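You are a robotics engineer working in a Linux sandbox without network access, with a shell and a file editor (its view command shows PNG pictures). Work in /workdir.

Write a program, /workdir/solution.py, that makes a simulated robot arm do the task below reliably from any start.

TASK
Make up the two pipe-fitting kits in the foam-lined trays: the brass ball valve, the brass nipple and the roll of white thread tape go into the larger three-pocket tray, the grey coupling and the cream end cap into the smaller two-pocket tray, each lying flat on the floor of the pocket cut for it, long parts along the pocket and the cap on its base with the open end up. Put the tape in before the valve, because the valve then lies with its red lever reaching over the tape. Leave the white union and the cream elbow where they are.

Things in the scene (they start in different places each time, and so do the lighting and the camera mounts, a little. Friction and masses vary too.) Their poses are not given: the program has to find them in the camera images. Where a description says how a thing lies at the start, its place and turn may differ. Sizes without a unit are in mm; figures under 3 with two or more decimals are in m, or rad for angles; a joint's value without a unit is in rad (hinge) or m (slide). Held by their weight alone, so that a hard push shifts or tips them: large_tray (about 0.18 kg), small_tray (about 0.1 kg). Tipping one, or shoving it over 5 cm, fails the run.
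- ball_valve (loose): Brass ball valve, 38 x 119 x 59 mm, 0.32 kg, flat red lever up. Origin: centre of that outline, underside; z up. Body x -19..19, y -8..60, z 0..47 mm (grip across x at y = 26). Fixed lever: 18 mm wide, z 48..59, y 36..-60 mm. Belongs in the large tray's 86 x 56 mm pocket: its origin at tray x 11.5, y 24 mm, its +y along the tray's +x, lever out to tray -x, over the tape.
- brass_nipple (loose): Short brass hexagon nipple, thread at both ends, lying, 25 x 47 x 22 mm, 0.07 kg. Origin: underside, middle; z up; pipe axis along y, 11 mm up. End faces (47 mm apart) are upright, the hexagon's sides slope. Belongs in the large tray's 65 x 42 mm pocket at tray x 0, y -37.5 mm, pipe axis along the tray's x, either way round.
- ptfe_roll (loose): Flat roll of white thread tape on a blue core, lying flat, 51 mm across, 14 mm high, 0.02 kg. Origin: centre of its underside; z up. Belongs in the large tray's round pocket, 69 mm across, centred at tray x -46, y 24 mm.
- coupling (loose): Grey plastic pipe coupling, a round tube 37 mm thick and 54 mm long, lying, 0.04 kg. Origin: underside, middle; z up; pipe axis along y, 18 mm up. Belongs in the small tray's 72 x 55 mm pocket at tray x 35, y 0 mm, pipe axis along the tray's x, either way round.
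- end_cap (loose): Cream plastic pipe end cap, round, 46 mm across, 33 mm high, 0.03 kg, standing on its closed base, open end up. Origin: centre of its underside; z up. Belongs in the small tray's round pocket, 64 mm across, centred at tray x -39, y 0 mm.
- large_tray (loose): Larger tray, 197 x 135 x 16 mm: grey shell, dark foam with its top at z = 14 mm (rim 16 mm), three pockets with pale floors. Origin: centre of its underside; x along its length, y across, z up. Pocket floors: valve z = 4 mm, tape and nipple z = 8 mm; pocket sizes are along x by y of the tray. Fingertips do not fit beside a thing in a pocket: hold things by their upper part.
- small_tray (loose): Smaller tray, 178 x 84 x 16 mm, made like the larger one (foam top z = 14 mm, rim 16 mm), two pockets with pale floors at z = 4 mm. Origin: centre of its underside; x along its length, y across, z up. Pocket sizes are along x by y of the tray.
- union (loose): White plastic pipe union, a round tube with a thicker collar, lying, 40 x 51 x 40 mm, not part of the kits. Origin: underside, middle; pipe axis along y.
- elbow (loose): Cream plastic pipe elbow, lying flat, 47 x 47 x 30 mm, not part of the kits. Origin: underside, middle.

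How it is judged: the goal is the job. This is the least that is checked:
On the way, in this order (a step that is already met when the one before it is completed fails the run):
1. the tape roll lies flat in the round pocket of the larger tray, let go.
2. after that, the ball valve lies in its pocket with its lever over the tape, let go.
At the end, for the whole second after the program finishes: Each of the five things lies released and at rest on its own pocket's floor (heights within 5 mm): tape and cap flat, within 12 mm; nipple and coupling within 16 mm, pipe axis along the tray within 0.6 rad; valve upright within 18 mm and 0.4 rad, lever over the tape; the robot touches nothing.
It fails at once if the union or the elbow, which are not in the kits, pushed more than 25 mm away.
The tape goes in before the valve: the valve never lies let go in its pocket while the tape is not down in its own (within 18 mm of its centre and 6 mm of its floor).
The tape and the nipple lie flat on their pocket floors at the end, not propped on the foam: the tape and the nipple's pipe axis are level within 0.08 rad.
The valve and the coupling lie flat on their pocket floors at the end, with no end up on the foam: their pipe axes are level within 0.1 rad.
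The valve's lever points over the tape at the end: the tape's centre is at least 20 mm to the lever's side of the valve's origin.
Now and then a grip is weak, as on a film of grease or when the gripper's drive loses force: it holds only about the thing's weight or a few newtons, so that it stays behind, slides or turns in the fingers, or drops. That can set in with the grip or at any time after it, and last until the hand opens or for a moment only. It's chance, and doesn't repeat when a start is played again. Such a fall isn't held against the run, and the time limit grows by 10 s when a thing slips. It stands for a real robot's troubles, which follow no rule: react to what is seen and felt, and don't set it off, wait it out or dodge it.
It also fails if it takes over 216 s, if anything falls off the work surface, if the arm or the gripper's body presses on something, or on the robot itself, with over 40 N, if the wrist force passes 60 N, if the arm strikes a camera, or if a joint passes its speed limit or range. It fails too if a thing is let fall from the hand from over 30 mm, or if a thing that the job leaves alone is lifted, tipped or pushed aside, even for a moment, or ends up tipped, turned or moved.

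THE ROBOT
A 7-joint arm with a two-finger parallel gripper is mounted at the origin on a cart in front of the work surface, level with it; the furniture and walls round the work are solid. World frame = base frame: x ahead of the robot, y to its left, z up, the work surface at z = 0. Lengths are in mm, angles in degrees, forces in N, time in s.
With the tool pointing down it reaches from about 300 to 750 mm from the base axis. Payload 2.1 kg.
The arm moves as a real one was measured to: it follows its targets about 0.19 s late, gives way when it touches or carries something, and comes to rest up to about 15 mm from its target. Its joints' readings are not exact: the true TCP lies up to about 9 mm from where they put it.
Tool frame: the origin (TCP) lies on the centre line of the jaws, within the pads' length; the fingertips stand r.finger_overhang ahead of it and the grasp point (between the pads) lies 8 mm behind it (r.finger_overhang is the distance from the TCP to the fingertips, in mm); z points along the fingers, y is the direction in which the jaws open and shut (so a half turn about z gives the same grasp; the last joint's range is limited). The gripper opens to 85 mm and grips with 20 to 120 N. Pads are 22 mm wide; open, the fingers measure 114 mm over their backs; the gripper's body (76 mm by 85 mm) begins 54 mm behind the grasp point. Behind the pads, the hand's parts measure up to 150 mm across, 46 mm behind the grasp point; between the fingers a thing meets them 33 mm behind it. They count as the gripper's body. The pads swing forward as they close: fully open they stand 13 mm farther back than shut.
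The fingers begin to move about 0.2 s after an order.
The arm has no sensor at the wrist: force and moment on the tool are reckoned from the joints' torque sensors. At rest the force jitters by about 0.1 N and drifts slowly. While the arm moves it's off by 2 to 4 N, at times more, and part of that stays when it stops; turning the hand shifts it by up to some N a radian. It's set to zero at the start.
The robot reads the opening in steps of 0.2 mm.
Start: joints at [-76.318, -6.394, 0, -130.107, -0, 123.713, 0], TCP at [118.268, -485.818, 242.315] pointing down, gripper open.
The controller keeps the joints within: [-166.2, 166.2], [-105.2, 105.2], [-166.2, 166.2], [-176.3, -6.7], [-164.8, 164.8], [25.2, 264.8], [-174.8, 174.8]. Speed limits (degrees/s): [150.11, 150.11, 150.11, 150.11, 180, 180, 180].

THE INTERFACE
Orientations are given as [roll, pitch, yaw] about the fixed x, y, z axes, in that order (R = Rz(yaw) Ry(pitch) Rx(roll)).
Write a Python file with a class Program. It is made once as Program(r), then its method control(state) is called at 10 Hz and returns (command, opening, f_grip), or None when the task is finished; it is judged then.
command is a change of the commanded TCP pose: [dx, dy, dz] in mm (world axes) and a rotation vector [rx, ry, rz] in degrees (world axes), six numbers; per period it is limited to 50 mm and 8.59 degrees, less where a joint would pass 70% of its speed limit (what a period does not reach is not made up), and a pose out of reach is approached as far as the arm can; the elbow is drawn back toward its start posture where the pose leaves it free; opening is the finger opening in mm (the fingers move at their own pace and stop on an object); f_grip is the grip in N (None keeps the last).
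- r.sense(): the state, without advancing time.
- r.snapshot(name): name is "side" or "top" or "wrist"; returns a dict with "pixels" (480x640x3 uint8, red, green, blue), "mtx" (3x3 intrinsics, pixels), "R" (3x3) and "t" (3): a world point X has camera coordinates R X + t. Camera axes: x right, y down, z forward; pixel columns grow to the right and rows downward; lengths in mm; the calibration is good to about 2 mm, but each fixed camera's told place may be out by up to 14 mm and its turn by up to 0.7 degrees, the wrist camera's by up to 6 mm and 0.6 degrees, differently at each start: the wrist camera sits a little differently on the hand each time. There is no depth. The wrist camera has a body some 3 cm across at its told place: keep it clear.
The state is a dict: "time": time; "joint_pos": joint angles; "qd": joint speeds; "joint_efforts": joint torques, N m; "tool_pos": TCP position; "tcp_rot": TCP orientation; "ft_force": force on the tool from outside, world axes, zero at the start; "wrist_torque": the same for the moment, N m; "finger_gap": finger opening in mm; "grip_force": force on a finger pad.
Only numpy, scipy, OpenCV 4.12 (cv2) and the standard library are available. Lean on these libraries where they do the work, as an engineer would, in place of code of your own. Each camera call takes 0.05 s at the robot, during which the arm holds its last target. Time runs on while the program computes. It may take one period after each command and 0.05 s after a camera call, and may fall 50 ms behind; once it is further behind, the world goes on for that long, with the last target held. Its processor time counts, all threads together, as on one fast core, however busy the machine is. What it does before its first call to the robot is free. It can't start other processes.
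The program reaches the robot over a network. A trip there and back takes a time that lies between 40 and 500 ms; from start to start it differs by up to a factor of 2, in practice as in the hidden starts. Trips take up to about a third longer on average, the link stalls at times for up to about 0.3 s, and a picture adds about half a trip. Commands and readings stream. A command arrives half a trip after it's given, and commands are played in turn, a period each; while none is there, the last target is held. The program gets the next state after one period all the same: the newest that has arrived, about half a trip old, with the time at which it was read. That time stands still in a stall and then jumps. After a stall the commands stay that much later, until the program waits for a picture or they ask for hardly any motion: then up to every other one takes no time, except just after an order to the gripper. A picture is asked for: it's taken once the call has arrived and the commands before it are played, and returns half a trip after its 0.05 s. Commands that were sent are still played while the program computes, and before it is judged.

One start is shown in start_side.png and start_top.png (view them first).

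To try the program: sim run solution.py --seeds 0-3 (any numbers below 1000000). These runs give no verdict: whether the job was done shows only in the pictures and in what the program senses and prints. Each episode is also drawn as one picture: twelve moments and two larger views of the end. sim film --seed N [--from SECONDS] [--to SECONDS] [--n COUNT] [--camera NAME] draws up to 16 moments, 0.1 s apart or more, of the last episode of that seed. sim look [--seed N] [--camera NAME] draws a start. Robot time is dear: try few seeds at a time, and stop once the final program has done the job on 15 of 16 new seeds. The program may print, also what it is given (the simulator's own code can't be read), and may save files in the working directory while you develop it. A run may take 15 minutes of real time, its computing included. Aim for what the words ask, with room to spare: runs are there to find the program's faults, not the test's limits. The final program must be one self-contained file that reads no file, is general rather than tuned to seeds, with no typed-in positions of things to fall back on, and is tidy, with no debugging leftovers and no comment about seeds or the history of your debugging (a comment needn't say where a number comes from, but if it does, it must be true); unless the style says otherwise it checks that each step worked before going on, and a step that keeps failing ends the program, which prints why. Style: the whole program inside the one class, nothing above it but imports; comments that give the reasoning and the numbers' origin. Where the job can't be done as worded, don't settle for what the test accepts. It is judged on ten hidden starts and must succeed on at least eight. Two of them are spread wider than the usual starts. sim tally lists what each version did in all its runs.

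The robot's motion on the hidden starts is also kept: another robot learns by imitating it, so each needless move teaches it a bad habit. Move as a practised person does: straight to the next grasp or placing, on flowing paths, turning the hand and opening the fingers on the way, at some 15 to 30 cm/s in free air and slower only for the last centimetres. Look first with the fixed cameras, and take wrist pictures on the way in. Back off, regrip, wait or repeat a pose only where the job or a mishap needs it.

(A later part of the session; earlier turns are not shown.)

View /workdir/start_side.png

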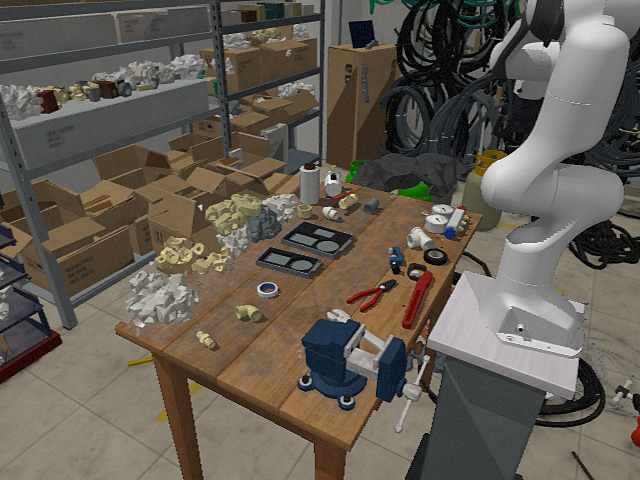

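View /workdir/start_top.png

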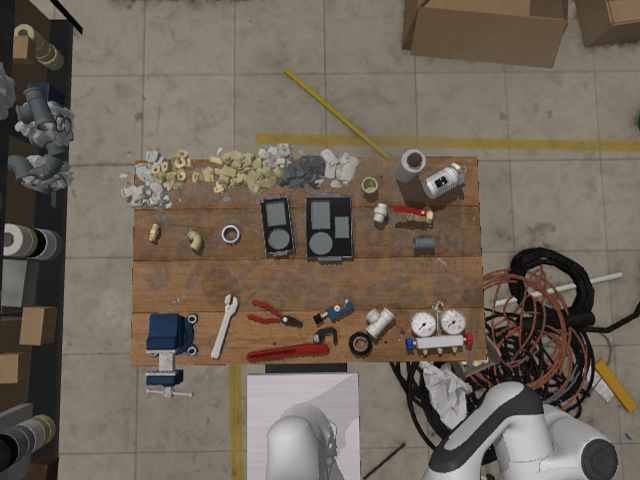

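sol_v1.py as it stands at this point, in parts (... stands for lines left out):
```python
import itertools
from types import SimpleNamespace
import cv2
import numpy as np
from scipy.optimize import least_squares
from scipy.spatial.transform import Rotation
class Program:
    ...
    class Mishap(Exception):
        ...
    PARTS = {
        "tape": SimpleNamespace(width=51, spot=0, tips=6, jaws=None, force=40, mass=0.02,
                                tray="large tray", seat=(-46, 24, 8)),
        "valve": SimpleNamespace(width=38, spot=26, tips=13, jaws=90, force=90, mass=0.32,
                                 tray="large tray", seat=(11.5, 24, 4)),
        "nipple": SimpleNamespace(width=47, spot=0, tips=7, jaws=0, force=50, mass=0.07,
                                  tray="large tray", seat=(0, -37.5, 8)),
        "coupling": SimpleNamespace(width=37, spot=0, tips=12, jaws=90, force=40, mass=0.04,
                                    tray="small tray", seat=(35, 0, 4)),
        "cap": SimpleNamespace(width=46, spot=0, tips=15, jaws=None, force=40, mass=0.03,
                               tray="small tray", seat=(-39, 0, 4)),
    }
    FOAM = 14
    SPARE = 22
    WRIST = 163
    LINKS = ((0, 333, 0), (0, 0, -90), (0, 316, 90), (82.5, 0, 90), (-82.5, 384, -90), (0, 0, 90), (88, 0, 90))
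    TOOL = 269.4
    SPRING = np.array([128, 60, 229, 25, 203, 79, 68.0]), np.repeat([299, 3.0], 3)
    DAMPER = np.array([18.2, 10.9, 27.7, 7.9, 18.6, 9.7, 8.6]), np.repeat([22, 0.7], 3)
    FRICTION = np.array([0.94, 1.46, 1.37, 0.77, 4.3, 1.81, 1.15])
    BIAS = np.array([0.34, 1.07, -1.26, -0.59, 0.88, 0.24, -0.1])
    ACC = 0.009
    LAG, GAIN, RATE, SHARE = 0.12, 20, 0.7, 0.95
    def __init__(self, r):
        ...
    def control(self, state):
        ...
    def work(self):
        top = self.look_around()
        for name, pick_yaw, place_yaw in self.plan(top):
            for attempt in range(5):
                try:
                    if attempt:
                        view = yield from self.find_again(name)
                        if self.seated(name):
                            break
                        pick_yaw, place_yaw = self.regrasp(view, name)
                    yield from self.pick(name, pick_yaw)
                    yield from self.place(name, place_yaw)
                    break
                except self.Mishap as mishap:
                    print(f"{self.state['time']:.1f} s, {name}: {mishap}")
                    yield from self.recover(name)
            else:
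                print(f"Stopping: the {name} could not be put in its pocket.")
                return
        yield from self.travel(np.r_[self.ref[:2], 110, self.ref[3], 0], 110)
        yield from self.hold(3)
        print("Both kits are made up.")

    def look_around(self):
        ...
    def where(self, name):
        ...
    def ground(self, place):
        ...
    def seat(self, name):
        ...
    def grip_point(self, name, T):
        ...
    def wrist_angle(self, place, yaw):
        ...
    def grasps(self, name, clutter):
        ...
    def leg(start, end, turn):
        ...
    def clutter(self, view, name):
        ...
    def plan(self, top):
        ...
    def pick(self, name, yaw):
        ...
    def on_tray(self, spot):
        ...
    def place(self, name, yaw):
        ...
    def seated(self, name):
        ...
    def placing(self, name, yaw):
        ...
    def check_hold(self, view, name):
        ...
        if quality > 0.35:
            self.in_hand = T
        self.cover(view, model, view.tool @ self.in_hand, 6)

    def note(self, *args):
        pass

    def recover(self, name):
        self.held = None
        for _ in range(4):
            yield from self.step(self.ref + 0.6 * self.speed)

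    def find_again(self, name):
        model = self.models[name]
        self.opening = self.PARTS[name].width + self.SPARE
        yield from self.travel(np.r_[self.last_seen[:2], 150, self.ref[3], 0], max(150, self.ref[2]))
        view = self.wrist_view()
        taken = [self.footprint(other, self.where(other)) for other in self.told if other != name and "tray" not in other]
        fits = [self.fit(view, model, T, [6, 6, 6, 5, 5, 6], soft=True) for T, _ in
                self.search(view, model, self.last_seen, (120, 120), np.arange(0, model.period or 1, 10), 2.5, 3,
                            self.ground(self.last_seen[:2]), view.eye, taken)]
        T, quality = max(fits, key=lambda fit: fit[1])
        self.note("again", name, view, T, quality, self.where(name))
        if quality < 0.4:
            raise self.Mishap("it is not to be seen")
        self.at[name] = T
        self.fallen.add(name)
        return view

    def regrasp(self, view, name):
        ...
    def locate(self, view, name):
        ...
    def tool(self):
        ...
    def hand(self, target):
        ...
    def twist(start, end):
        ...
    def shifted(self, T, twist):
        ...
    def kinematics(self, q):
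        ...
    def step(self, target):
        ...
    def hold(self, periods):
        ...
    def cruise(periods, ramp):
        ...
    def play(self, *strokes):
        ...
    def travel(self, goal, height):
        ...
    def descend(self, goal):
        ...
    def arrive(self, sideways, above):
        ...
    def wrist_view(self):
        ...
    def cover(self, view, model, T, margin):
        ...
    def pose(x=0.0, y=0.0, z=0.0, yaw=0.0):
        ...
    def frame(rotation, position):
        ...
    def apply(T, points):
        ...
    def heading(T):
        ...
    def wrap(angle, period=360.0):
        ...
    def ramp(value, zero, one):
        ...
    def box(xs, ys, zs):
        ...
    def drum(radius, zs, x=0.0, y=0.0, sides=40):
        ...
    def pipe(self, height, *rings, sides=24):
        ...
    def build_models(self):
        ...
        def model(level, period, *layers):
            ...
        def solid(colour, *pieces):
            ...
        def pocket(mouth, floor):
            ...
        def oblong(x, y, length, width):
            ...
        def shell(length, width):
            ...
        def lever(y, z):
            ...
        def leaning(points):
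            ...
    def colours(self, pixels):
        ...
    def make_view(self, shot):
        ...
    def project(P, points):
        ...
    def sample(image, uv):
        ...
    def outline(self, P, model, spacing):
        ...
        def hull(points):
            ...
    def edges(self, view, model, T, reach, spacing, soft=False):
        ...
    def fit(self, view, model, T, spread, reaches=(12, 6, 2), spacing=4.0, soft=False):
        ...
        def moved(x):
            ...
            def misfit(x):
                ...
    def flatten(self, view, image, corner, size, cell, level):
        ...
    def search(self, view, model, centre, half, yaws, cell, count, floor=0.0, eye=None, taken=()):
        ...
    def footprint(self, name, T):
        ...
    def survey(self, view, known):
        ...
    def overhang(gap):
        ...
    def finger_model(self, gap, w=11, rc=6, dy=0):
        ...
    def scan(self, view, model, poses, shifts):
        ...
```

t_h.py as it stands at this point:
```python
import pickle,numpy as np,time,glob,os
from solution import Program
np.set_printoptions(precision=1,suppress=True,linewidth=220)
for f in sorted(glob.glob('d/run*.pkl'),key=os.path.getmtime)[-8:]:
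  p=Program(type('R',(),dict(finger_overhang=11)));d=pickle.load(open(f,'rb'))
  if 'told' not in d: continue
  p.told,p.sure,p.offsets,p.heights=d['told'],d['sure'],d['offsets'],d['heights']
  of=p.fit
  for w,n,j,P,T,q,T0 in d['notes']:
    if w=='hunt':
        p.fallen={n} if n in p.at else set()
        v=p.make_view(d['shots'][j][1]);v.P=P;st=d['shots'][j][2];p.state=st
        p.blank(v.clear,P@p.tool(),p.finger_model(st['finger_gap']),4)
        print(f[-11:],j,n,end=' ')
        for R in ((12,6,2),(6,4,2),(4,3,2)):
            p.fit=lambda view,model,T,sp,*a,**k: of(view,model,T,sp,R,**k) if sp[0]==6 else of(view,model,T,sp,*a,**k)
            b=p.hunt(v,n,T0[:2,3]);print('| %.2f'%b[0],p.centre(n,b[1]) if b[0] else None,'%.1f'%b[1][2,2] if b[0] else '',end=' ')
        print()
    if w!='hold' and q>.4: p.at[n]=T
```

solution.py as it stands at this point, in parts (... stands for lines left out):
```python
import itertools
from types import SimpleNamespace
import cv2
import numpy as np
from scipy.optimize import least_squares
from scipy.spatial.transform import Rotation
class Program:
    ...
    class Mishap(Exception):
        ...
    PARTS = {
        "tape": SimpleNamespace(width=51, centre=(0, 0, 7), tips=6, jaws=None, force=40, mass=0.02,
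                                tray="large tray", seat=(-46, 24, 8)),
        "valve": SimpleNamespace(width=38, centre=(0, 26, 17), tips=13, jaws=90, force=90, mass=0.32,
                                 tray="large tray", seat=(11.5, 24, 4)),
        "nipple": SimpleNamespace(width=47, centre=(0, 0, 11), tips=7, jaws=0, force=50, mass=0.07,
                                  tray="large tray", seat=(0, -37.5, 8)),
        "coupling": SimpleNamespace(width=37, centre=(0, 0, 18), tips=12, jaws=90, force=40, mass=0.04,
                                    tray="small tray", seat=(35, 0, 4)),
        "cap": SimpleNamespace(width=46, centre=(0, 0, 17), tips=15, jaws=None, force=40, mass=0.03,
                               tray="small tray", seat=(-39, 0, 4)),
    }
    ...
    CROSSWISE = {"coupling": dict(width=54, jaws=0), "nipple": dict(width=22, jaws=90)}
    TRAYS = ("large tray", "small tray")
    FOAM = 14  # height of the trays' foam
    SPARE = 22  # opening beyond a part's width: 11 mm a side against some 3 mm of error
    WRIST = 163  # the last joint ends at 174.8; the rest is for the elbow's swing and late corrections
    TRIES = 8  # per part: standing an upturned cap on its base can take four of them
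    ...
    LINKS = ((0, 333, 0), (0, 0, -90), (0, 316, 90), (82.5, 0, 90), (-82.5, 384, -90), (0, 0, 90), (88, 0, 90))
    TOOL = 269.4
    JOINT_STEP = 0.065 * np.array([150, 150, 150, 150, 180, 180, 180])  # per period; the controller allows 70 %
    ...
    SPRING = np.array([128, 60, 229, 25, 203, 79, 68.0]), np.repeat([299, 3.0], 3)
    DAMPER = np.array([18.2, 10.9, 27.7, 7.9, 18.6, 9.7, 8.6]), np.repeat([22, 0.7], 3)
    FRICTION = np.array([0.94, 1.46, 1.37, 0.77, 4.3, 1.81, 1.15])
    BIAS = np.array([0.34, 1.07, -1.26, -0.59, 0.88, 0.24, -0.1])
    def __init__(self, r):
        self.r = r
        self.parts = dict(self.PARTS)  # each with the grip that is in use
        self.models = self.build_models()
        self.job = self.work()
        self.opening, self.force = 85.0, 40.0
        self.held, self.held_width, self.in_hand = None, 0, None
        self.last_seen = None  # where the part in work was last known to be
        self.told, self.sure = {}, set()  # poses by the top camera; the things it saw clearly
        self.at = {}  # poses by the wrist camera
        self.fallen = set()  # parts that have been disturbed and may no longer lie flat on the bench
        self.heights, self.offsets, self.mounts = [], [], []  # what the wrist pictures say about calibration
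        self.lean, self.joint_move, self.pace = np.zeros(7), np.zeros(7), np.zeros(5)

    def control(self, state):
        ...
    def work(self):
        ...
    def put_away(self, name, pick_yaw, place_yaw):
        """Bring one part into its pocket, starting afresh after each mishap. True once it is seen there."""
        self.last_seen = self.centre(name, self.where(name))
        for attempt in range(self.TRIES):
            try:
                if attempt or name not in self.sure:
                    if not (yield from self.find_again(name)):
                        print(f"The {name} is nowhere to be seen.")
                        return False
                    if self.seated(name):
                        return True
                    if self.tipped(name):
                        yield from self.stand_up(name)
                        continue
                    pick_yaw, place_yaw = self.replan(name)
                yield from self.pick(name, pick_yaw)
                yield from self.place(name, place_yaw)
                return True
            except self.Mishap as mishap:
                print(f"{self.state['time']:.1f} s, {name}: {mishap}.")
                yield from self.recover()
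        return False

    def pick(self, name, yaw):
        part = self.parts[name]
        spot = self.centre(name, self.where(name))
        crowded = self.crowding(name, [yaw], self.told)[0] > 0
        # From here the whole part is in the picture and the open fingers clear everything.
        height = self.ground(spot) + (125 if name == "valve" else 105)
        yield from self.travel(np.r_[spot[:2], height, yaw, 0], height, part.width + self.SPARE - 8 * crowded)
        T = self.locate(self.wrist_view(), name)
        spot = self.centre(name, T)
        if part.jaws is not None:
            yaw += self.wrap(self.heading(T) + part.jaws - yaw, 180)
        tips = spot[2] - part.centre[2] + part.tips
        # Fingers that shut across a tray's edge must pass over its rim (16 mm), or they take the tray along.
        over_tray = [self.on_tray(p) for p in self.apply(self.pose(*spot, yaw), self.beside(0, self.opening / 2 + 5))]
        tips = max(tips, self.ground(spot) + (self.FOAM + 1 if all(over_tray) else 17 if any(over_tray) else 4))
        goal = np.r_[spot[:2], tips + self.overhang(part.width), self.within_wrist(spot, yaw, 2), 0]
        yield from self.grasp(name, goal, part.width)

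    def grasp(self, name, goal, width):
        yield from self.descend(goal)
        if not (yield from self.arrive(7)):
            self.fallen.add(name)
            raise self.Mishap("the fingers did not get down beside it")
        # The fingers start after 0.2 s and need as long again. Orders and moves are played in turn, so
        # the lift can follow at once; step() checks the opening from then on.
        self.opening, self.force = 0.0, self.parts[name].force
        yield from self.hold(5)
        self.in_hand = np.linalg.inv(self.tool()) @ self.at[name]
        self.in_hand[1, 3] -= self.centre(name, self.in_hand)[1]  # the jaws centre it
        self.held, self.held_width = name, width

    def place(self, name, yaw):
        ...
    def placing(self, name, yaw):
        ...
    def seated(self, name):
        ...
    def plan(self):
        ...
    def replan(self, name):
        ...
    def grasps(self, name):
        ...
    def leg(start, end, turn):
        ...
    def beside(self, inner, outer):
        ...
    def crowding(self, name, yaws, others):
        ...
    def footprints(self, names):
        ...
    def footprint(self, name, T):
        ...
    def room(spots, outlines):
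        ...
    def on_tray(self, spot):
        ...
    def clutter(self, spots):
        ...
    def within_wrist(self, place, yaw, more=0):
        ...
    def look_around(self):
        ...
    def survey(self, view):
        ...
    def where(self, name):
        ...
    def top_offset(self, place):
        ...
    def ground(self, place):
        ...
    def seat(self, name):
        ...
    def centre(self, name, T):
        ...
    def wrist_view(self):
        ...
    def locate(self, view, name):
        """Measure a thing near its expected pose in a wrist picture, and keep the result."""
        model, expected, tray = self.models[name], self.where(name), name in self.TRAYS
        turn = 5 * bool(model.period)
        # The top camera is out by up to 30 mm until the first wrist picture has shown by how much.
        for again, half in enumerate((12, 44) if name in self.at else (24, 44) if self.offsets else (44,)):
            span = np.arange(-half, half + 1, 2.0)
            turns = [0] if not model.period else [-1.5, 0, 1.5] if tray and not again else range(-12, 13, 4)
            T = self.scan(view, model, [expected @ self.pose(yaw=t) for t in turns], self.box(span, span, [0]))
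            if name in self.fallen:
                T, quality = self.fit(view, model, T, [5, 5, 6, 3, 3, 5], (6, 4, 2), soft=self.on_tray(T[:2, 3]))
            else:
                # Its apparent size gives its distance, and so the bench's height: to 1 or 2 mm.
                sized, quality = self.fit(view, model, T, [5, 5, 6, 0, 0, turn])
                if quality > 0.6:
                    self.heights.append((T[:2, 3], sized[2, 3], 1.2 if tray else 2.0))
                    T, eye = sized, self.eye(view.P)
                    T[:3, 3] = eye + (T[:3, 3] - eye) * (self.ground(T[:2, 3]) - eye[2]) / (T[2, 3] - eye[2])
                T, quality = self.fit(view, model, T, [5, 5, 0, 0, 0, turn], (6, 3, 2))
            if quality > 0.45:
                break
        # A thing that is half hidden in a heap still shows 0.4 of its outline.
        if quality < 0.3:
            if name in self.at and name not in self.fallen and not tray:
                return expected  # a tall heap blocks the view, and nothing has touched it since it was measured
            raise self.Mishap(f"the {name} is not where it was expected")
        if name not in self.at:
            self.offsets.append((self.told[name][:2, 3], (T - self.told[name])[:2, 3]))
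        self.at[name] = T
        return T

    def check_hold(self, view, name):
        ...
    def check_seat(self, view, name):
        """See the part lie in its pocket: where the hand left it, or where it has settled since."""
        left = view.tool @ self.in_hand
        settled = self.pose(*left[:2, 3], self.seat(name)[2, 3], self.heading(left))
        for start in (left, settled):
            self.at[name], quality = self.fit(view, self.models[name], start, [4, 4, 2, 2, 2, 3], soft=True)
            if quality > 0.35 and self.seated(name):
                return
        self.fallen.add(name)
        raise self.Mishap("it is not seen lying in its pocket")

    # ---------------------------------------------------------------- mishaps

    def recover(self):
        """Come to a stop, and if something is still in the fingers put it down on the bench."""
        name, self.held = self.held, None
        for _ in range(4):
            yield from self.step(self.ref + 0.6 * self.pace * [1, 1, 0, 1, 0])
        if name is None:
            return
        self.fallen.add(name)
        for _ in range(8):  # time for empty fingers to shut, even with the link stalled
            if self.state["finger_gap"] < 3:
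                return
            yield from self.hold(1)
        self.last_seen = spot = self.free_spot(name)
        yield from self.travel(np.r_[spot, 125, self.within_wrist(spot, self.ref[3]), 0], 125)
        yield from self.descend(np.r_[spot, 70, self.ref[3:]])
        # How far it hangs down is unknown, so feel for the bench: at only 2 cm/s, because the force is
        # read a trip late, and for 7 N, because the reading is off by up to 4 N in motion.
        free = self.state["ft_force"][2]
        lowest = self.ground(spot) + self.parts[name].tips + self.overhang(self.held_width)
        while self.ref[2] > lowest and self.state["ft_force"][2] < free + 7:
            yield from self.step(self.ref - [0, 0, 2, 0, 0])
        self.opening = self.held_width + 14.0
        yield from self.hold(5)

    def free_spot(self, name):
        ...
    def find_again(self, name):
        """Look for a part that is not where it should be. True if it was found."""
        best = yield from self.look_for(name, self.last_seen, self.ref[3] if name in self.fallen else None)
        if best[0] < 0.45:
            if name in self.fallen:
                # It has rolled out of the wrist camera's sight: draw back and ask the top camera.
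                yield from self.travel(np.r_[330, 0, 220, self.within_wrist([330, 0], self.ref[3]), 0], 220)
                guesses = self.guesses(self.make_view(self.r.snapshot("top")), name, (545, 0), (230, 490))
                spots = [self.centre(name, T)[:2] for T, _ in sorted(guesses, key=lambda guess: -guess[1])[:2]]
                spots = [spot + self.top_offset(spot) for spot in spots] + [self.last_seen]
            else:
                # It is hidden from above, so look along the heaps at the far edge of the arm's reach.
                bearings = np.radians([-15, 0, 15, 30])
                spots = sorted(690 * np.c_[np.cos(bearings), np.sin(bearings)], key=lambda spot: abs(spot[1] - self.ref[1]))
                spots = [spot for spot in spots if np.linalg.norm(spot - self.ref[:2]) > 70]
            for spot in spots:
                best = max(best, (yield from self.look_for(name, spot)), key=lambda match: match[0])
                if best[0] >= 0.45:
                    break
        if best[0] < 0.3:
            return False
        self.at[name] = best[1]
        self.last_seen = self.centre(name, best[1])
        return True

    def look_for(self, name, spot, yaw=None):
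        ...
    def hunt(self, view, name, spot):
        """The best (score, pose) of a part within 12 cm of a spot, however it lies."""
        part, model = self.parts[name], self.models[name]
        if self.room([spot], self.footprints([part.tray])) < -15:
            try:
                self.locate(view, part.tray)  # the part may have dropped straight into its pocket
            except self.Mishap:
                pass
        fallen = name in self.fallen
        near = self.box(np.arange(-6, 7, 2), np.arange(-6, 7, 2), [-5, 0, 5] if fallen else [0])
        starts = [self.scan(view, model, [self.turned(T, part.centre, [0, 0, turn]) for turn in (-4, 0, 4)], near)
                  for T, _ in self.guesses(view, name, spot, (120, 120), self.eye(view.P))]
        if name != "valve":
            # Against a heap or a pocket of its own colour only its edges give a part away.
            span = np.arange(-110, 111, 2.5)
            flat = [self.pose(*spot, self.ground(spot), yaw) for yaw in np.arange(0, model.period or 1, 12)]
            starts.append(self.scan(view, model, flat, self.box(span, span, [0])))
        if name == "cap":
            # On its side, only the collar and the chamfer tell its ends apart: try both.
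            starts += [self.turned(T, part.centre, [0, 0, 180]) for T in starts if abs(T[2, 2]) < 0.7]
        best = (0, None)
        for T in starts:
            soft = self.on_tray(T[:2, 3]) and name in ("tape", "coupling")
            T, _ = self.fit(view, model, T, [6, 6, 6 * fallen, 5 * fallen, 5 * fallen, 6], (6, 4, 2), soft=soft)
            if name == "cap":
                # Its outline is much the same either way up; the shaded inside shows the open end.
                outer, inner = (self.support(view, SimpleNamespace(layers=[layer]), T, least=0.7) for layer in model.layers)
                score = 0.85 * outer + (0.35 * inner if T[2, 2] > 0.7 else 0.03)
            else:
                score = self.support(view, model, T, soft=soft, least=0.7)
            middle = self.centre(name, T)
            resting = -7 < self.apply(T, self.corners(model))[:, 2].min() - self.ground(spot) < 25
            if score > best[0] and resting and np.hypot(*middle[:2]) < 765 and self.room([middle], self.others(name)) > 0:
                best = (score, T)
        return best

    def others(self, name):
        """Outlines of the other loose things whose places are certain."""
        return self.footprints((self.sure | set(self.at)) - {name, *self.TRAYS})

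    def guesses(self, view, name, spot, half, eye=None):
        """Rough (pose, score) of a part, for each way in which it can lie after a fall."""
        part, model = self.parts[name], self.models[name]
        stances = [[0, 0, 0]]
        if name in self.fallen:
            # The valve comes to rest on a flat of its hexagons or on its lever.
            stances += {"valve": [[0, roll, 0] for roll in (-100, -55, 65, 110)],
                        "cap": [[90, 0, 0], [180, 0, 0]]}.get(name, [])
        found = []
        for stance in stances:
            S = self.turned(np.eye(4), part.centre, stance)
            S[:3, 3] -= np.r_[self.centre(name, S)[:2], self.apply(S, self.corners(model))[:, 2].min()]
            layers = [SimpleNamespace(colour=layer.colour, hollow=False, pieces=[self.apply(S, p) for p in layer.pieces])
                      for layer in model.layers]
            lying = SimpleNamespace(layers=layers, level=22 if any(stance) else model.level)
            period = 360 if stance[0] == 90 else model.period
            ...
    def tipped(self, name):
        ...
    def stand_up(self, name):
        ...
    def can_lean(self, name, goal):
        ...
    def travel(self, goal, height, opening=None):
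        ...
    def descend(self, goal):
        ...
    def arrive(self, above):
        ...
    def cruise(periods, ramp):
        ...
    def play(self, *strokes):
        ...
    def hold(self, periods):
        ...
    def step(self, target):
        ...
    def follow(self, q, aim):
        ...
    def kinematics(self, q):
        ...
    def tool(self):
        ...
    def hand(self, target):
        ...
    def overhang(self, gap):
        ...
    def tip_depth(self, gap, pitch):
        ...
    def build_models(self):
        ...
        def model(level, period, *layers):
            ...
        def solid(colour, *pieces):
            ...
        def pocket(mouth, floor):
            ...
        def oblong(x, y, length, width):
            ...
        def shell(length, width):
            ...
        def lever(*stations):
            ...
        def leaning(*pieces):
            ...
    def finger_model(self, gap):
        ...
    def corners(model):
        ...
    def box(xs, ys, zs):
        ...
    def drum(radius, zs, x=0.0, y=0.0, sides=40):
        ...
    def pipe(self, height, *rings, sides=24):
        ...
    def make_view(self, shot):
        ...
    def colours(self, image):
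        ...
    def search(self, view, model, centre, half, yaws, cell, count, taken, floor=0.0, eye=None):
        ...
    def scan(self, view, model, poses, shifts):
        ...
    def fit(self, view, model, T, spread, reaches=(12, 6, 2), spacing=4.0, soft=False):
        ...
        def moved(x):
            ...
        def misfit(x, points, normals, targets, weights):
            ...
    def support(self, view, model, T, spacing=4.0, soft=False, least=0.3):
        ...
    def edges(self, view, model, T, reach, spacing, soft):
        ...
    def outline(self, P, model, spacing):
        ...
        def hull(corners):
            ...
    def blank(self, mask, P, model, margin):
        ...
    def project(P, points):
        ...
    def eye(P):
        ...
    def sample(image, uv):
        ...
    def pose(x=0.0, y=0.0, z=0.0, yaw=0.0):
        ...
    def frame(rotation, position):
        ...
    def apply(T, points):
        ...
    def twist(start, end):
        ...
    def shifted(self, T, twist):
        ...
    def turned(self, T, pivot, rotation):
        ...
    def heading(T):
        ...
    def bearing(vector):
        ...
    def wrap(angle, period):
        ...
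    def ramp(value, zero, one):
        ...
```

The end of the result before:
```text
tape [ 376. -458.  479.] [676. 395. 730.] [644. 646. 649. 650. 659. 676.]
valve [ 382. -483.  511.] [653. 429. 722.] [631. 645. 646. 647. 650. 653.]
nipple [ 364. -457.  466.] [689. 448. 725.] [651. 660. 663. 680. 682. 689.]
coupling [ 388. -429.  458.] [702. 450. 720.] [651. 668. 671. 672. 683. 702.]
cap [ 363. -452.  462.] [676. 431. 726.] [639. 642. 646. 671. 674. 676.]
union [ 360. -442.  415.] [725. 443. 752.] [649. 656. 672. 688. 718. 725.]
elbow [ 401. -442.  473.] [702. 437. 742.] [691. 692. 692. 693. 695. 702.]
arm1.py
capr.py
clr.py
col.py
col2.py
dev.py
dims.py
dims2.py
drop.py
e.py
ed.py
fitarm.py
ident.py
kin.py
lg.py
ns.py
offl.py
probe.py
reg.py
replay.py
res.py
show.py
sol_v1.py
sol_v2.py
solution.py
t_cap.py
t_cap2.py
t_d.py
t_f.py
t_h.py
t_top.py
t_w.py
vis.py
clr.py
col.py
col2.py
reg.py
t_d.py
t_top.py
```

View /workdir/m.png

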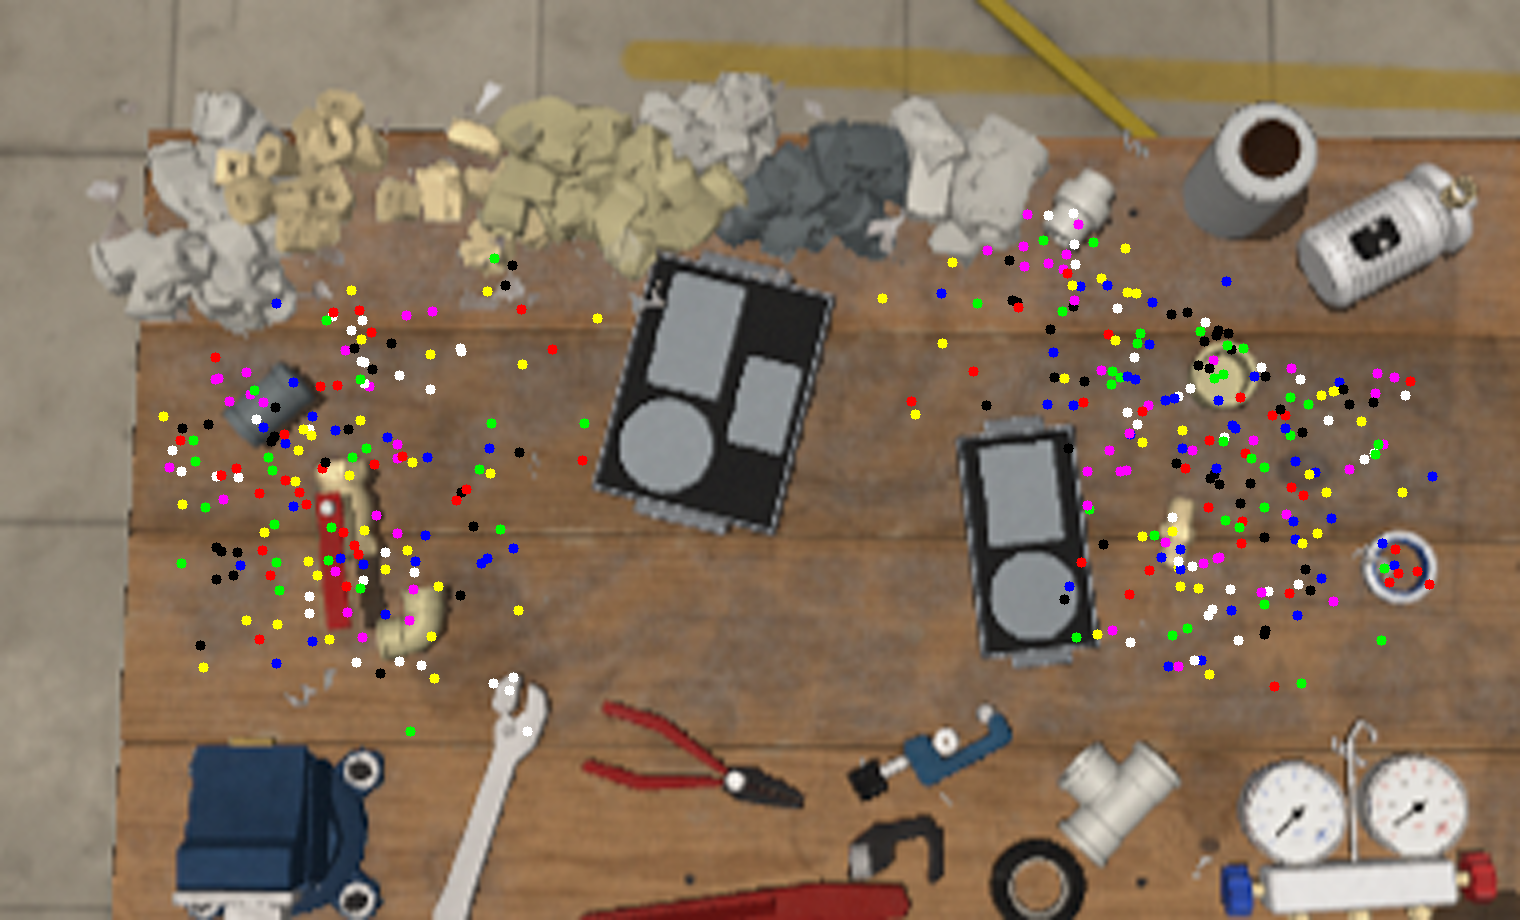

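```bash
cd /workdir && cat > t_b.py <<'E'
import pickle,numpy as np,cv2,time
from solution import Program
np.set_printoptions(precision=0,suppress=True,linewidth=220)
cases=[('d/run2230162.pkl','nipple',(713,-95),range(8,14)),('d/run2224082.pkl','cap',(679.7,-125),range(2,6)),('d/run2224082.pkl','nipple',(693.5,163),range(14,19)),('d/run2210106.pkl','cap',(684,216.6),range(8,14))]
def areas(p,v,m,T):
    out=np.ones(v.clear.shape,np.float32);p.blank(out,v.P@T,m,1);big=np.ones(v.clear.shape,np.float32);p.blank(big,v.P@T,m,10)
    ins=(1-out)*v.clear;band=(out-big)*v.clear;c=v.colour[m.layers[0].colour]
    return [(c*ins).sum()/(1-out).sum(),(v.colour['wood']*ins).sum()/(1-out).sum(),(c*band).sum()/max(1,band.sum())]
for f,n,true,js in cases:
  p=Program(type('R',(),dict(finger_overhang=11)));d=pickle.load(open(f,'rb'))
  p.told,p.sure,p.offsets,p.heights=d['told'],d['sure']-{n},d['offsets'],d['heights'];m=p.models[n]
  print('=====',f,n,true)
  top=p.make_view(d['shots'][0][1])
  L=[]
  for T,peak in p.search(top,m,(690,0),(60,400),np.arange(0,m.period or 1,20),2.5,14,p.footprints(p.sure)):
      x=T[:2,3]+p.top_offset(T[:2,3])
      if np.hypot(*x)<740: print('top',x,'%.2f'%peak,'TRUE' if np.linalg.norm(x-true)<25 else '')
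  seen=set()
  for w,nn,j,P,T,q,T0 in d['notes']:
    if j in js and nn==n and j not in seen and w in('hunt','find'):
        seen.add(j)
        v=p.make_view(d['shots'][j][1]);v.P=P;p.state=st=d['shots'][j][2]
        p.blank(v.clear,P@p.tool(),p.finger_model(st['finger_gap']),4)
        spot=st['tool_pos'][:2];g=p.ground(spot)
        near=p.box(np.arange(-6,7,2),np.arange(-6,7,2),[0])
        G=p.search(v,m,spot,(120,120),np.arange(0,m.period or 1,12),2.5,8,p.others(n),g,p.eye(P))
        span=np.arange(-110,111,2.5)
        G.append((p.scan(v,m,[p.pose(*spot,g,y) for y in np.arange(0,m.period or 1,12)],p.box(span,span,[0])),-1))
        for T,peak in G:
            T=p.scan(v,m,[p.turned(T,p.parts[n].centre,[0,0,t]) for t in (-4,0,4)],near)
            T,_=p.fit(v,m,T,[6,6,0,0,0,6],(6,4,2));s=p.support(v,m,T,least=.7)
            tr=np.linalg.norm(T[:2,3]-true)<20
            if np.hypot(*T[:2,3])<740 and (s>.12 or tr): print(j,T[:2,3],'%4.0f peak %5.2f sup %.2f'%(p.heading(T),peak,s),'in %.2f wood %.2f band %.2f'%tuple(areas(p,v,m,T)),'TRUE' if tr else '')
E
python3 t_b.py
```

```text
===== d/run2230162.pkl nipple (713, -95)
top [ 633. -187.] 0.51 
top [ 630. -167.] 0.45 
top [693. 137.] 0.38 
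top [702. 235.] 0.36 
top [710.  79.] 0.34 
top [691. 117.] 0.31 
top [711. -76.] 0.30 TRUE
top [684. 225.] 0.29 
top [704. 197.] 0.28 
8 [702. 213.]  108 peak  0.49 sup 0.27 in 0.93 wood 0.06 band 0.49 
8 [712. 180.]   27 peak  0.33 sup 0.19 in 0.84 wood 0.09 band 0.56 
8 [702. 213.]  125 peak -1.00 sup 0.23 in 0.89 wood 0.09 band 0.48 
9 [539. 281.]  172 peak  0.27 sup 0.28 in 0.33 wood 0.59 band 0.03 
9 [532. 260.]  157 peak  0.22 sup 0.13 in 0.39 wood 0.45 band 0.05 
9 [499. 286.]  142 peak  0.19 sup 0.15 in 0.48 wood 0.32 band 0.03 
9 [527. 231.]   13 peak  0.17 sup 0.15 in 0.57 wood 0.40 band 0.10 
9 [545. 297.]  163 peak  0.15 sup 0.14 in 0.21 wood 0.77 band 0.07 
9 [521. 244.]  166 peak -1.00 sup 0.20 in 0.53 wood 0.10 band 0.12 
10 [697. 229.]    6 peak  0.44 sup 0.19 in 0.82 wood 0.13 band 0.43 
10 [699.  59.]  148 peak  0.44 sup 0.25 in 0.90 wood 0.10 band 0.48 
10 [708. 190.]   26 peak  0.38 sup 0.17 in 0.86 wood 0.14 band 0.49 
10 [722.  82.]  125 peak  0.35 sup 0.18 in 0.95 wood 0.01 band 0.61 
11 [ 710. -105.]    6 peak  0.21 sup 0.17 in 0.20 wood 0.20 band 0.01 TRUE
12 [722. -89.]   53 peak  0.26 sup 0.08 in 0.27 wood 0.05 band 0.03 TRUE
13 [678.  32.]   25 peak  0.25 sup 0.14 in 0.83 wood 0.03 band 0.65 
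===== d/run2224082.pkl cap (679.7, -125)
top [ 671. -122.] 0.50 TRUE
top [725.  61.] 0.39 
top [690. 124.] 0.29 
top [707.  82.] 0.29 
top [710. 164.] 0.23 
top [ 668. -142.] 0.20 TRUE
top [698. 217.] 0.19 
top [ 661. -105.] 0.18 
2 [659. 174.]    8 peak  0.37 sup 0.13 in 0.99 wood 0.00 band 0.80 
3 [688. 163.]  -18 peak  0.35 sup 0.16 in 0.52 wood 0.42 band 0.21 
4 [ 670. -148.]  -20 peak  0.24 sup 0.20 in 0.43 wood 0.53 band 0.18 
4 [ 679. -127.]   -3 peak  0.21 sup 0.54 in 0.67 wood 0.03 band 0.02 TRUE
4 [ 679. -127.]    1 peak -1.00 sup 0.54 in 0.67 wood 0.03 band 0.02 TRUE
5 [ 680. -125.]    7 peak  0.35 sup 0.43 in 0.67 wood 0.03 band 0.01 TRUE
5 [ 669. -146.]   -5 peak  0.22 sup 0.15 in 0.40 wood 0.58 band 0.19 
5 [708. -48.]    2 peak  0.19 sup 0.13 in 0.01 wood 0.06 band 0.03 
5 [ 680. -125.]   -0 peak -1.00 sup 0.43 in 0.67 wood 0.03 band 0.01 TRUE
===== d/run2224082.pkl nipple (693.5, 163)
top [ 673. -130.] 0.58 
top [ 676. -110.] 0.45 
top [735.  54.] 0.44 
top [688. 129.] 0.36 
top [701. 229.] 0.36 
top [705.  82.] 0.34 
top [690. 167.] 0.34 TRUE
16 [730. 122.]   55 peak  0.34 sup 0.15 in 0.83 wood 0.01 band 0.54 
17 [694. 163.]   72 peak  0.72 sup 0.82 in 0.89 wood 0.10 band 0.17 TRUE
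17 [691. 228.]   -9 peak  0.43 sup 0.20 in 0.70 wood 0.23 band 0.29 
17 [695.  58.]  148 peak  0.40 sup 0.23 in 0.91 wood 0.02 band 0.52 
17 [721.  85.]  122 peak  0.34 sup 0.23 in 0.91 wood 0.02 band 0.60 
17 [694. 163.]   72 peak -1.00 sup 0.82 in 0.89 wood 0.10 band 0.17 TRUE
18 [673. 263.]  145 peak  0.35 sup 0.20 in 0.95 wood 0.02 band 0.69 
18 [573. 169.]  153 peak  0.34 sup 0.16 in 0.96 wood 0.04 band 0.69 
18 [583. 180.]  108 peak  0.30 sup 0.22 in 0.93 wood 0.07 band 0.65 
18 [615. 191.]  110 peak  0.30 sup 0.24 in 0.95 wood 0.05 band 0.64 
18 [668. 251.]  162 peak  0.29 sup 0.20 in 0.96 wood 0.03 band 0.70 
===== d/run2210106.pkl cap (684, 216.6)
top [731.  63.] 0.40 
top [691. 123.] 0.38 
top [711.  83.] 0.30 
top [683. 223.] 0.27 TRUE
top [717. 170.] 0.24 
top [673. 240.] 0.19 
top [701. 100.] 0.13 
top [709. 138.] 0.13 
11 [729. 120.]   -4 peak  0.22 sup 0.12 in 0.54 wood 0.00 band 0.49 
12 [684. 217.]   -4 peak  0.43 sup 0.38 in 0.69 wood 0.05 band 0.20 TRUE
12 [684. 217.]   -4 peak -1.00 sup 0.38 in 0.69 wood 0.05 band 0.20 TRUE
13 [684. 218.]   -4 peak  0.64 sup 0.41 in 0.90 wood 0.04 band 0.23 TRUE
13 [672. 215.]  -12 peak  0.23 sup 0.10 in 0.64 wood 0.25 band 0.31 TRUE
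13 [684. 218.]   -5 peak -1.00 sup 0.38 in 0.90 wood 0.04 band 0.23 TRUE
```

```bash
cd /workdir && cp solution.py sol_v3.py && cat > e.py <<'E'
exec(open('ed.py').read())
sub('''        self.heights, self.offsets, self.mounts = [], [], []''','''        self.doubtful, self.misses = False, []  # whether the part in work was only glimpsed; glimpses that misled
        self.heights, self.offsets, self.mounts = [], [], []''')
sub('''        self.last_seen = self.centre(name, self.where(name))
        for attempt''','''        self.last_seen, self.doubtful = self.centre(name, self.where(name)), False
        for attempt''')
sub('''                yield from self.recover()
''','''                yield from self.recover(name)
''')
sub('''        yield from self.travel(np.r_[spot[:2], height, yaw, 0], height, part.width + self.SPARE - 8 * crowded)
''','''        opening = 85 if self.doubtful else part.width + self.SPARE - 8 * crowded
        yield from self.travel(np.r_[spot[:2], height, yaw, 0], height, opening)
''')
sub('''            self.fallen.add(name)
            raise self.Mishap("the fingers did not get down''','''            if not self.doubtful:
                self.fallen.add(name)
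            raise self.Mishap("the fingers did not get down''')
rep('''        # The top camera is out by up to 30 mm until''','''            span = np.arange(-half''','''        # The top camera is out by up to 30 mm until the first wrist picture has shown by how much.
        halves = (12, 44) if name in self.at else (24, 44) if self.offsets else (44,)
        # A part that was found in a heap has not been touched since, and a wider search would only stray.
        in_heap = not tray and name in self.at and (self.doubtful or name not in self.fallen)
        for again, half in enumerate((8,) if in_heap else halves):
''')
sub('''            if name in self.at and name not in self.fallen and not tray:
                return expected  # a tall heap blocks the view, and nothing has touched it since it was measured
''','''            if in_heap:
                return expected
''')
rep('''    def recover(self):''','''        self.last_seen = spot = self.free_spot(name)''','''    def recover(self, name):
        """Come to a stop, and if something is still in the fingers put it down on the bench."""
        held, self.held = self.held, None
        for _ in range(4):
            yield from self.step(self.ref + 0.6 * self.pace * [1, 1, 0, 1, 0])
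        for _ in range(8):  # time for empty fingers to shut, even with the link stalled
            if held and self.state["finger_gap"] > 3:
                yield from self.hold(1)
        in_fingers = held and self.state["finger_gap"] > 3
        if self.doubtful and not in_fingers:
            self.last_seen = self.centre(name, self.at[name])
            self.misses.append(self.last_seen)
        elif held:
            self.fallen.add(name)
        if not in_fingers:
            return
''')
sub('''                # It is hidden from above, so look along the heaps at the far edge of the arm's reach.
                bearings = np.radians([-15, 0, 15, 30])
''','''                # It is hidden from above, so look along the heaps at the far edge of the arm's reach.
                bearings = np.radians([-12, 2, 16, 30])
''')
rep('''        if best[0] < 0.3:
            return False''','''        self.at[name] = best[1]''','''        # A mere glimpse is worth a look from straight above and then a try: the fingers will tell.
        if 0.1 < best[0] < 0.45:
            closer = yield from self.look_for(name, self.centre(name, best[1]))
            best = max(best, closer, key=lambda match: match[0])
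        if best[0] <= 0.1:
            return False
        self.doubtful = best[0] < 0.45
''')
rep('''            middle = self.centre(name, T)
            resting''','''    def others(''','''            middle = self.centre(name, T)
            if not self.on_tray(middle):
                score *= self.distinct(view, model, T)
            resting = -7 < self.apply(T, self.corners(model))[:, 2].min() - self.ground(spot) < 25
            # Undisturbed things lie apart, and within 73 cm of the base in all the starts that were surveyed.
            reach, apart = (765, 0) if fallen else (738, 20)
            possible = np.hypot(*middle[:2]) < reach and self.room([middle], self.others(name)) > apart
            tried = any(np.linalg.norm(middle - miss) < 10 for miss in self.misses)
            if score > best[0] and resting and possible and not tried:
                best = (score, T)
        return best

    def distinct(self, view, model, T):
        """1 for a match that stands out, falling to 0 for a facet of a heap or a patch of bench.

        A part may be hidden by anything, but no wood shows through it and its colour ends at its
        outline: in a 10 pixel band around, that colour fills up to 0.25 for parts and over 0.4 for facets.
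        """
        outside, beyond = np.ones_like(view.clear), np.ones_like(view.clear)
        self.blank(outside, view.P @ T, model, 1)
        self.blank(beyond, view.P @ T, model, 10)
        wood, spill = (np.sum(view.colour[colour] * view.clear * area) / max(1, np.sum(view.clear * area))
                       for colour, area in (("wood", 1 - outside), (model.layers[0].colour, outside - beyond)))
        return self.ramp(wood, 0.55, 0.2) * self.ramp(spill, 0.55, 0.25)

''')
save()
E
python3 e.py; grep -n "def ramp" -A4 solution.py; sed -n '/def recover/,/def hunt/p' solution.py
python3 - <<'E'
s=open('/workdir/t_h.py').read()
s=s.replace("[-8:]","[-12:]").replace("((12,6,2),(6,4,2),(4,3,2))","((6,4,2),)").replace("if n in p.at else set()","if n in p.at and f[-11:-4] not in ('2210804','2230162','2224082') else set()")
open('/workdir/t_h.py','w').write(s)
E
python3 t_h.py
```

```text
1195:    def ramp(value, zero, one):
1196-        return np.clip((value - zero) / (one - zero), 0, 1)
    def recover(self, name):
        """Come to a stop, and if something is still in the fingers put it down on the bench."""
        held, self.held = self.held, None
        for _ in range(4):
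            yield from self.step(self.ref + 0.6 * self.pace * [1, 1, 0, 1, 0])
        for _ in range(8):  # time for empty fingers to shut, even with the link stalled
            if held and self.state["finger_gap"] > 3:
                yield from self.hold(1)
        in_fingers = held and self.state["finger_gap"] > 3
        if self.doubtful and not in_fingers:
            self.last_seen = self.centre(name, self.at[name])
            self.misses.append(self.last_seen)
        elif held:
            self.fallen.add(name)
        if not in_fingers:
            return
        self.last_seen = spot = self.free_spot(name)
        yield from self.travel(np.r_[spot, 125, self.within_wrist(spot, self.ref[3]), 0], 125)
        yield from self.descend(np.r_[spot, 70, self.ref[3:]])
        # How far it hangs down is unknown, so feel for the bench: at only 2 cm/s, because the force is
        # read a trip late, and for 7 N, because the reading is off by up to 4 N in motion.
        free = self.state["ft_force"][2]
        lowest = self.ground(spot) + self.parts[name].tips + self.overhang(self.held_width)
        while self.ref[2] > lowest and self.state["ft_force"][2] < free + 7:
            yield from self.step(self.ref - [0, 0, 2, 0, 0])
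        self.opening = self.held_width + 14.0
        yield from self.hold(5)

    def free_spot(self, name):
        """A bare place on the bench within easy reach, roomy and not far from the hand."""
        outlines = self.footprints(other for other in self.told if other != name)
        around = np.vstack([self.drum(radius, [0], sides=12) for radius in (40, 80, 120)])
        return max((spot for spot in self.box(np.arange(420, 581, 40), np.arange(-320, 321, 40), [0])),
                   key=lambda spot: min(self.room([spot], outlines), 120) - 300 * self.clutter(spot + around)
                   - 0.08 * np.linalg.norm(spot[:2] - self.ref[:2]))[:2]

    def find_again(self, name):
        """Look for a part that is not where it should be. True if it was found."""
        best = yield from self.look_for(name, self.last_seen, self.ref[3] if name in self.fallen else None)
        if best[0] < 0.45:
            if name in self.fallen:
                # It has rolled out of the wrist camera's sight: draw back and ask the top camera.
                yield from self.travel(np.r_[330, 0, 220, self.within_wrist([330, 0], self.ref[3]), 0], 220)
                guesses = self.guesses(self.make_view(self.r.snapshot("top")), name, (545, 0), (230, 490))
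                spots = [self.centre(name, T)[:2] for T, _ in sorted(guesses, key=lambda guess: -guess[1])[:2]]
                spots = [spot + self.top_offset(spot) for spot in spots] + [self.last_seen]
            else:
                # It is hidden from above, so look along the heaps at the far edge of the arm's reach.
                bearings = np.radians([-12, 2, 16, 30])
                spots = sorted(690 * np.c_[np.cos(bearings), np.sin(bearings)], key=lambda spot: abs(spot[1] - self.ref[1]))
                spots = [spot for spot in spots if np.linalg.norm(spot - self.ref[:2]) > 70]
            for spot in spots:
                best = max(best, (yield from self.look_for(name, spot)), key=lambda match: match[0])
                if best[0] >= 0.45:
                    break
        # A mere glimpse is worth a look from straight above and then a try: the fingers will tell.
        if 0.1 < best[0] < 0.45:
            closer = yield from self.look_for(name, self.centre(name, best[1]))
            best = max(best, closer, key=lambda match: match[0])
        if best[0] <= 0.1:
            return False
        self.doubtful = best[0] < 0.45
        self.at[name] = best[1]
        self.last_seen = self.centre(name, best[1])
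        return True

    def look_for(self, name, spot, yaw=None):
        """Search round a spot from higher up. Gives the best (score, pose).

        Unless a yaw is given, the camera is on the robot's side of the hand, away from the heaps.
        """
        spot = spot[:2] * min(1, 730 / np.linalg.norm(spot[:2]))
        yaw = self.bearing(spot) if yaw is None else self.within_wrist(spot, yaw)
        yield from self.travel(np.r_[spot, 155, yaw, 0], max(155, self.ref[2]), 85.0)
        yield from self.hold(3)
        view = self.wrist_view()
        off = self.twist(self.hand(self.ref), view.tool)
        if np.linalg.norm(off[:3]) > 10:
            # So far off in free air, the controller must have cut a command short, which it does not make up.
            self.sent = self.shifted(self.sent, off)
        return self.hunt(view, name, spot)

    def hunt(self, view, name, spot):
2210106.pkl 9 cap | 0.00 None  
2210106.pkl 10 cap | 0.00 None  
2210106.pkl 11 cap | 0.09 [720.2 127.5  15.3] 1.0 
2210106.pkl 12 cap | 0.50 [684.  216.6  15.1] 1.0 
2210285.pkl 6 tape | 0.33 [428.6 336.7   4.6] 1.0 
2210804.pkl 3 cap | 0.09 [685.3  22.1  15.5] 1.0 
2210804.pkl 4 cap | 0.00 None  
2210804.pkl 15 nipple | 0.00 None  
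2210804.pkl 16 nipple | 0.00 None  
2210804.pkl 17 nipple | 0.00 None  
2210804.pkl 19 nipple | 0.00 None  
2210804.pkl 21 nipple | 0.75 [694.1 162.6   9.5] 1.0 
2210804.pkl 23 nipple | 0.09 [571.7 120.6   9.4] 1.0 
2210804.pkl 24 nipple | 0.00 None  
2210804.pkl 25 nipple | 0.75 [694.3 162.    9.4] 1.0 
2210804.pkl 27 nipple | 0.19 [585.5 101.1   9.4] 1.0 
2210804.pkl 29 nipple | 0.75 [694.2 161.9   9.5] 1.0 
2210804.pkl 31 nipple | 0.05 [572.5 121.6   9.4] 1.0 
2210804.pkl 33 nipple | 0.73 [694.2 162.1   9.5] 1.0 
2210804.pkl 35 nipple | 0.19 [584.9 101.4   9.4] 1.0 
2210804.pkl 36 nipple | 0.00 None  
2210804.pkl 37 nipple | 0.83 [693.8 162.7   9.5] 1.0 
2213084.pkl 3 cap | 0.71 [ 509.1 -229.3   26.6] -1.0 
2213084.pkl 5 cap | 0.85 [422.4 358.7  14.3] -1.0 
2213084.pkl 7 cap | 0.80 [417.3 352.5  20.1] 0.1 
2213084.pkl 9 cap | 0.85 [422.1 364.6  15.1] -1.0 
2213084.pkl 11 cap | 0.48 [405.2 326.3  16. ] 1.0 
2213084.pkl 13 cap | 1.02 [404.2 328.6  14.8] 1.0 
2213084.pkl 15 cap | 0.79 [404.5 326.3  21. ] 0.1 
2213245.pkl 4 cap | 1.00 [ 424.8 -112.1   16. ] 1.0 
2213245.pkl 10 tape | 0.80 [496.  121.3  10.9] 1.0 
2213245.pkl 15 coupling | 0.88 [461.2 205.   18.5] 1.0 
2213245.pkl 21 nipple | 0.86 [533.1  66.7  17.5] 1.0 
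2213245.pkl 23 valve | 0.83 [ 583.5 -144.4   15.7] 1.0 
2218400.pkl 3 cap | 0.73 [ 504.7 -229.    27.4] -1.0 
2218400.pkl 5 cap | 0.82 [543.1 151.7  18.4] 0.1 
2218400.pkl 7 cap | 1.07 [541.7 155.   15.6] 1.0 
2218400.pkl 13 coupling | 0.71 [644.1  63.3  18.2] 1.0 
2218400.pkl 15 coupling | 0.87 [644.3  63.1  17. ] 1.0 
2218400.pkl 20 tape | 0.40 [534.  162.9   4.1] 1.0 
2218400.pkl 25 nipple | 0.88 [437.1 -38.6   4.7] 1.0 
2218400.pkl 31 valve | 0.60 [ 569.8 -212.2   28.8] -0.2 
2218400.pkl 33 valve | 0.65 [500.7 239.7  17.2] -0.2 
2218400.pkl 35 valve | 0.87 [500.7 242.7  15.2] 1.0 
2222309.pkl 7 coupling | 0.49 [639.   63.9  39.1] 1.0 
2222309.pkl 9 coupling | 0.92 [632.9  69.9  16.9] 1.0 
2224082.pkl 2 cap | 0.00 None  
2224082.pkl 3 cap | 0.06 [688.4 163.2  15.1] 1.0 
2224082.pkl 4 cap | 0.00 None  
2224082.pkl 16 nipple | 0.00 None  
2224082.pkl 17 nipple | 0.82 [693.5 163.1   9.1] 1.0 
2230162.pkl 8 nipple | 0.05 [702.5 213.    8.7] 1.0 
2230162.pkl 9 nipple | 0.00 None  
2230162.pkl 10 nipple | 0.07 [697.3 228.7   8.7] 1.0 
2230162.pkl 11 nipple | 0.00 None  
2230162.pkl 12 nipple | 0.28 [715.3 -96.2   9.2] 1.0 
2230162.pkl 14 nipple | 0.05 [726.   36.    8.9] 1.0 
2230162.pkl 16 nipple | 0.00 None  
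2230162.pkl 17 nipple | 0.00 None  
2230162.pkl 18 nipple | 0.01 [626.3 164.5   8.8] 1.0 
2230162.pkl 20 nipple | 0.03 [712.8 -31.7   8.8] 1.0 
2230162.pkl 22 nipple | 0.00 None  
2230162.pkl 23 nipple | 0.00 None  
2230162.pkl 24 nipple | 0.00 None  
2230162.pkl 28 nipple | 0.00 None  
2230162.pkl 29 nipple | 0.03 [703.1 212.3   8.7] 1.0 
2230162.pkl 32 nipple | 0.08 [691.2 204.    8.7] 1.0 
2230162.pkl 34 nipple | 0.00 None  
2230162.pkl 35 nipple | 0.00 None  
2230162.pkl 36 nipple | 0.19 [686.4 219.3   8.9] 1.0
```

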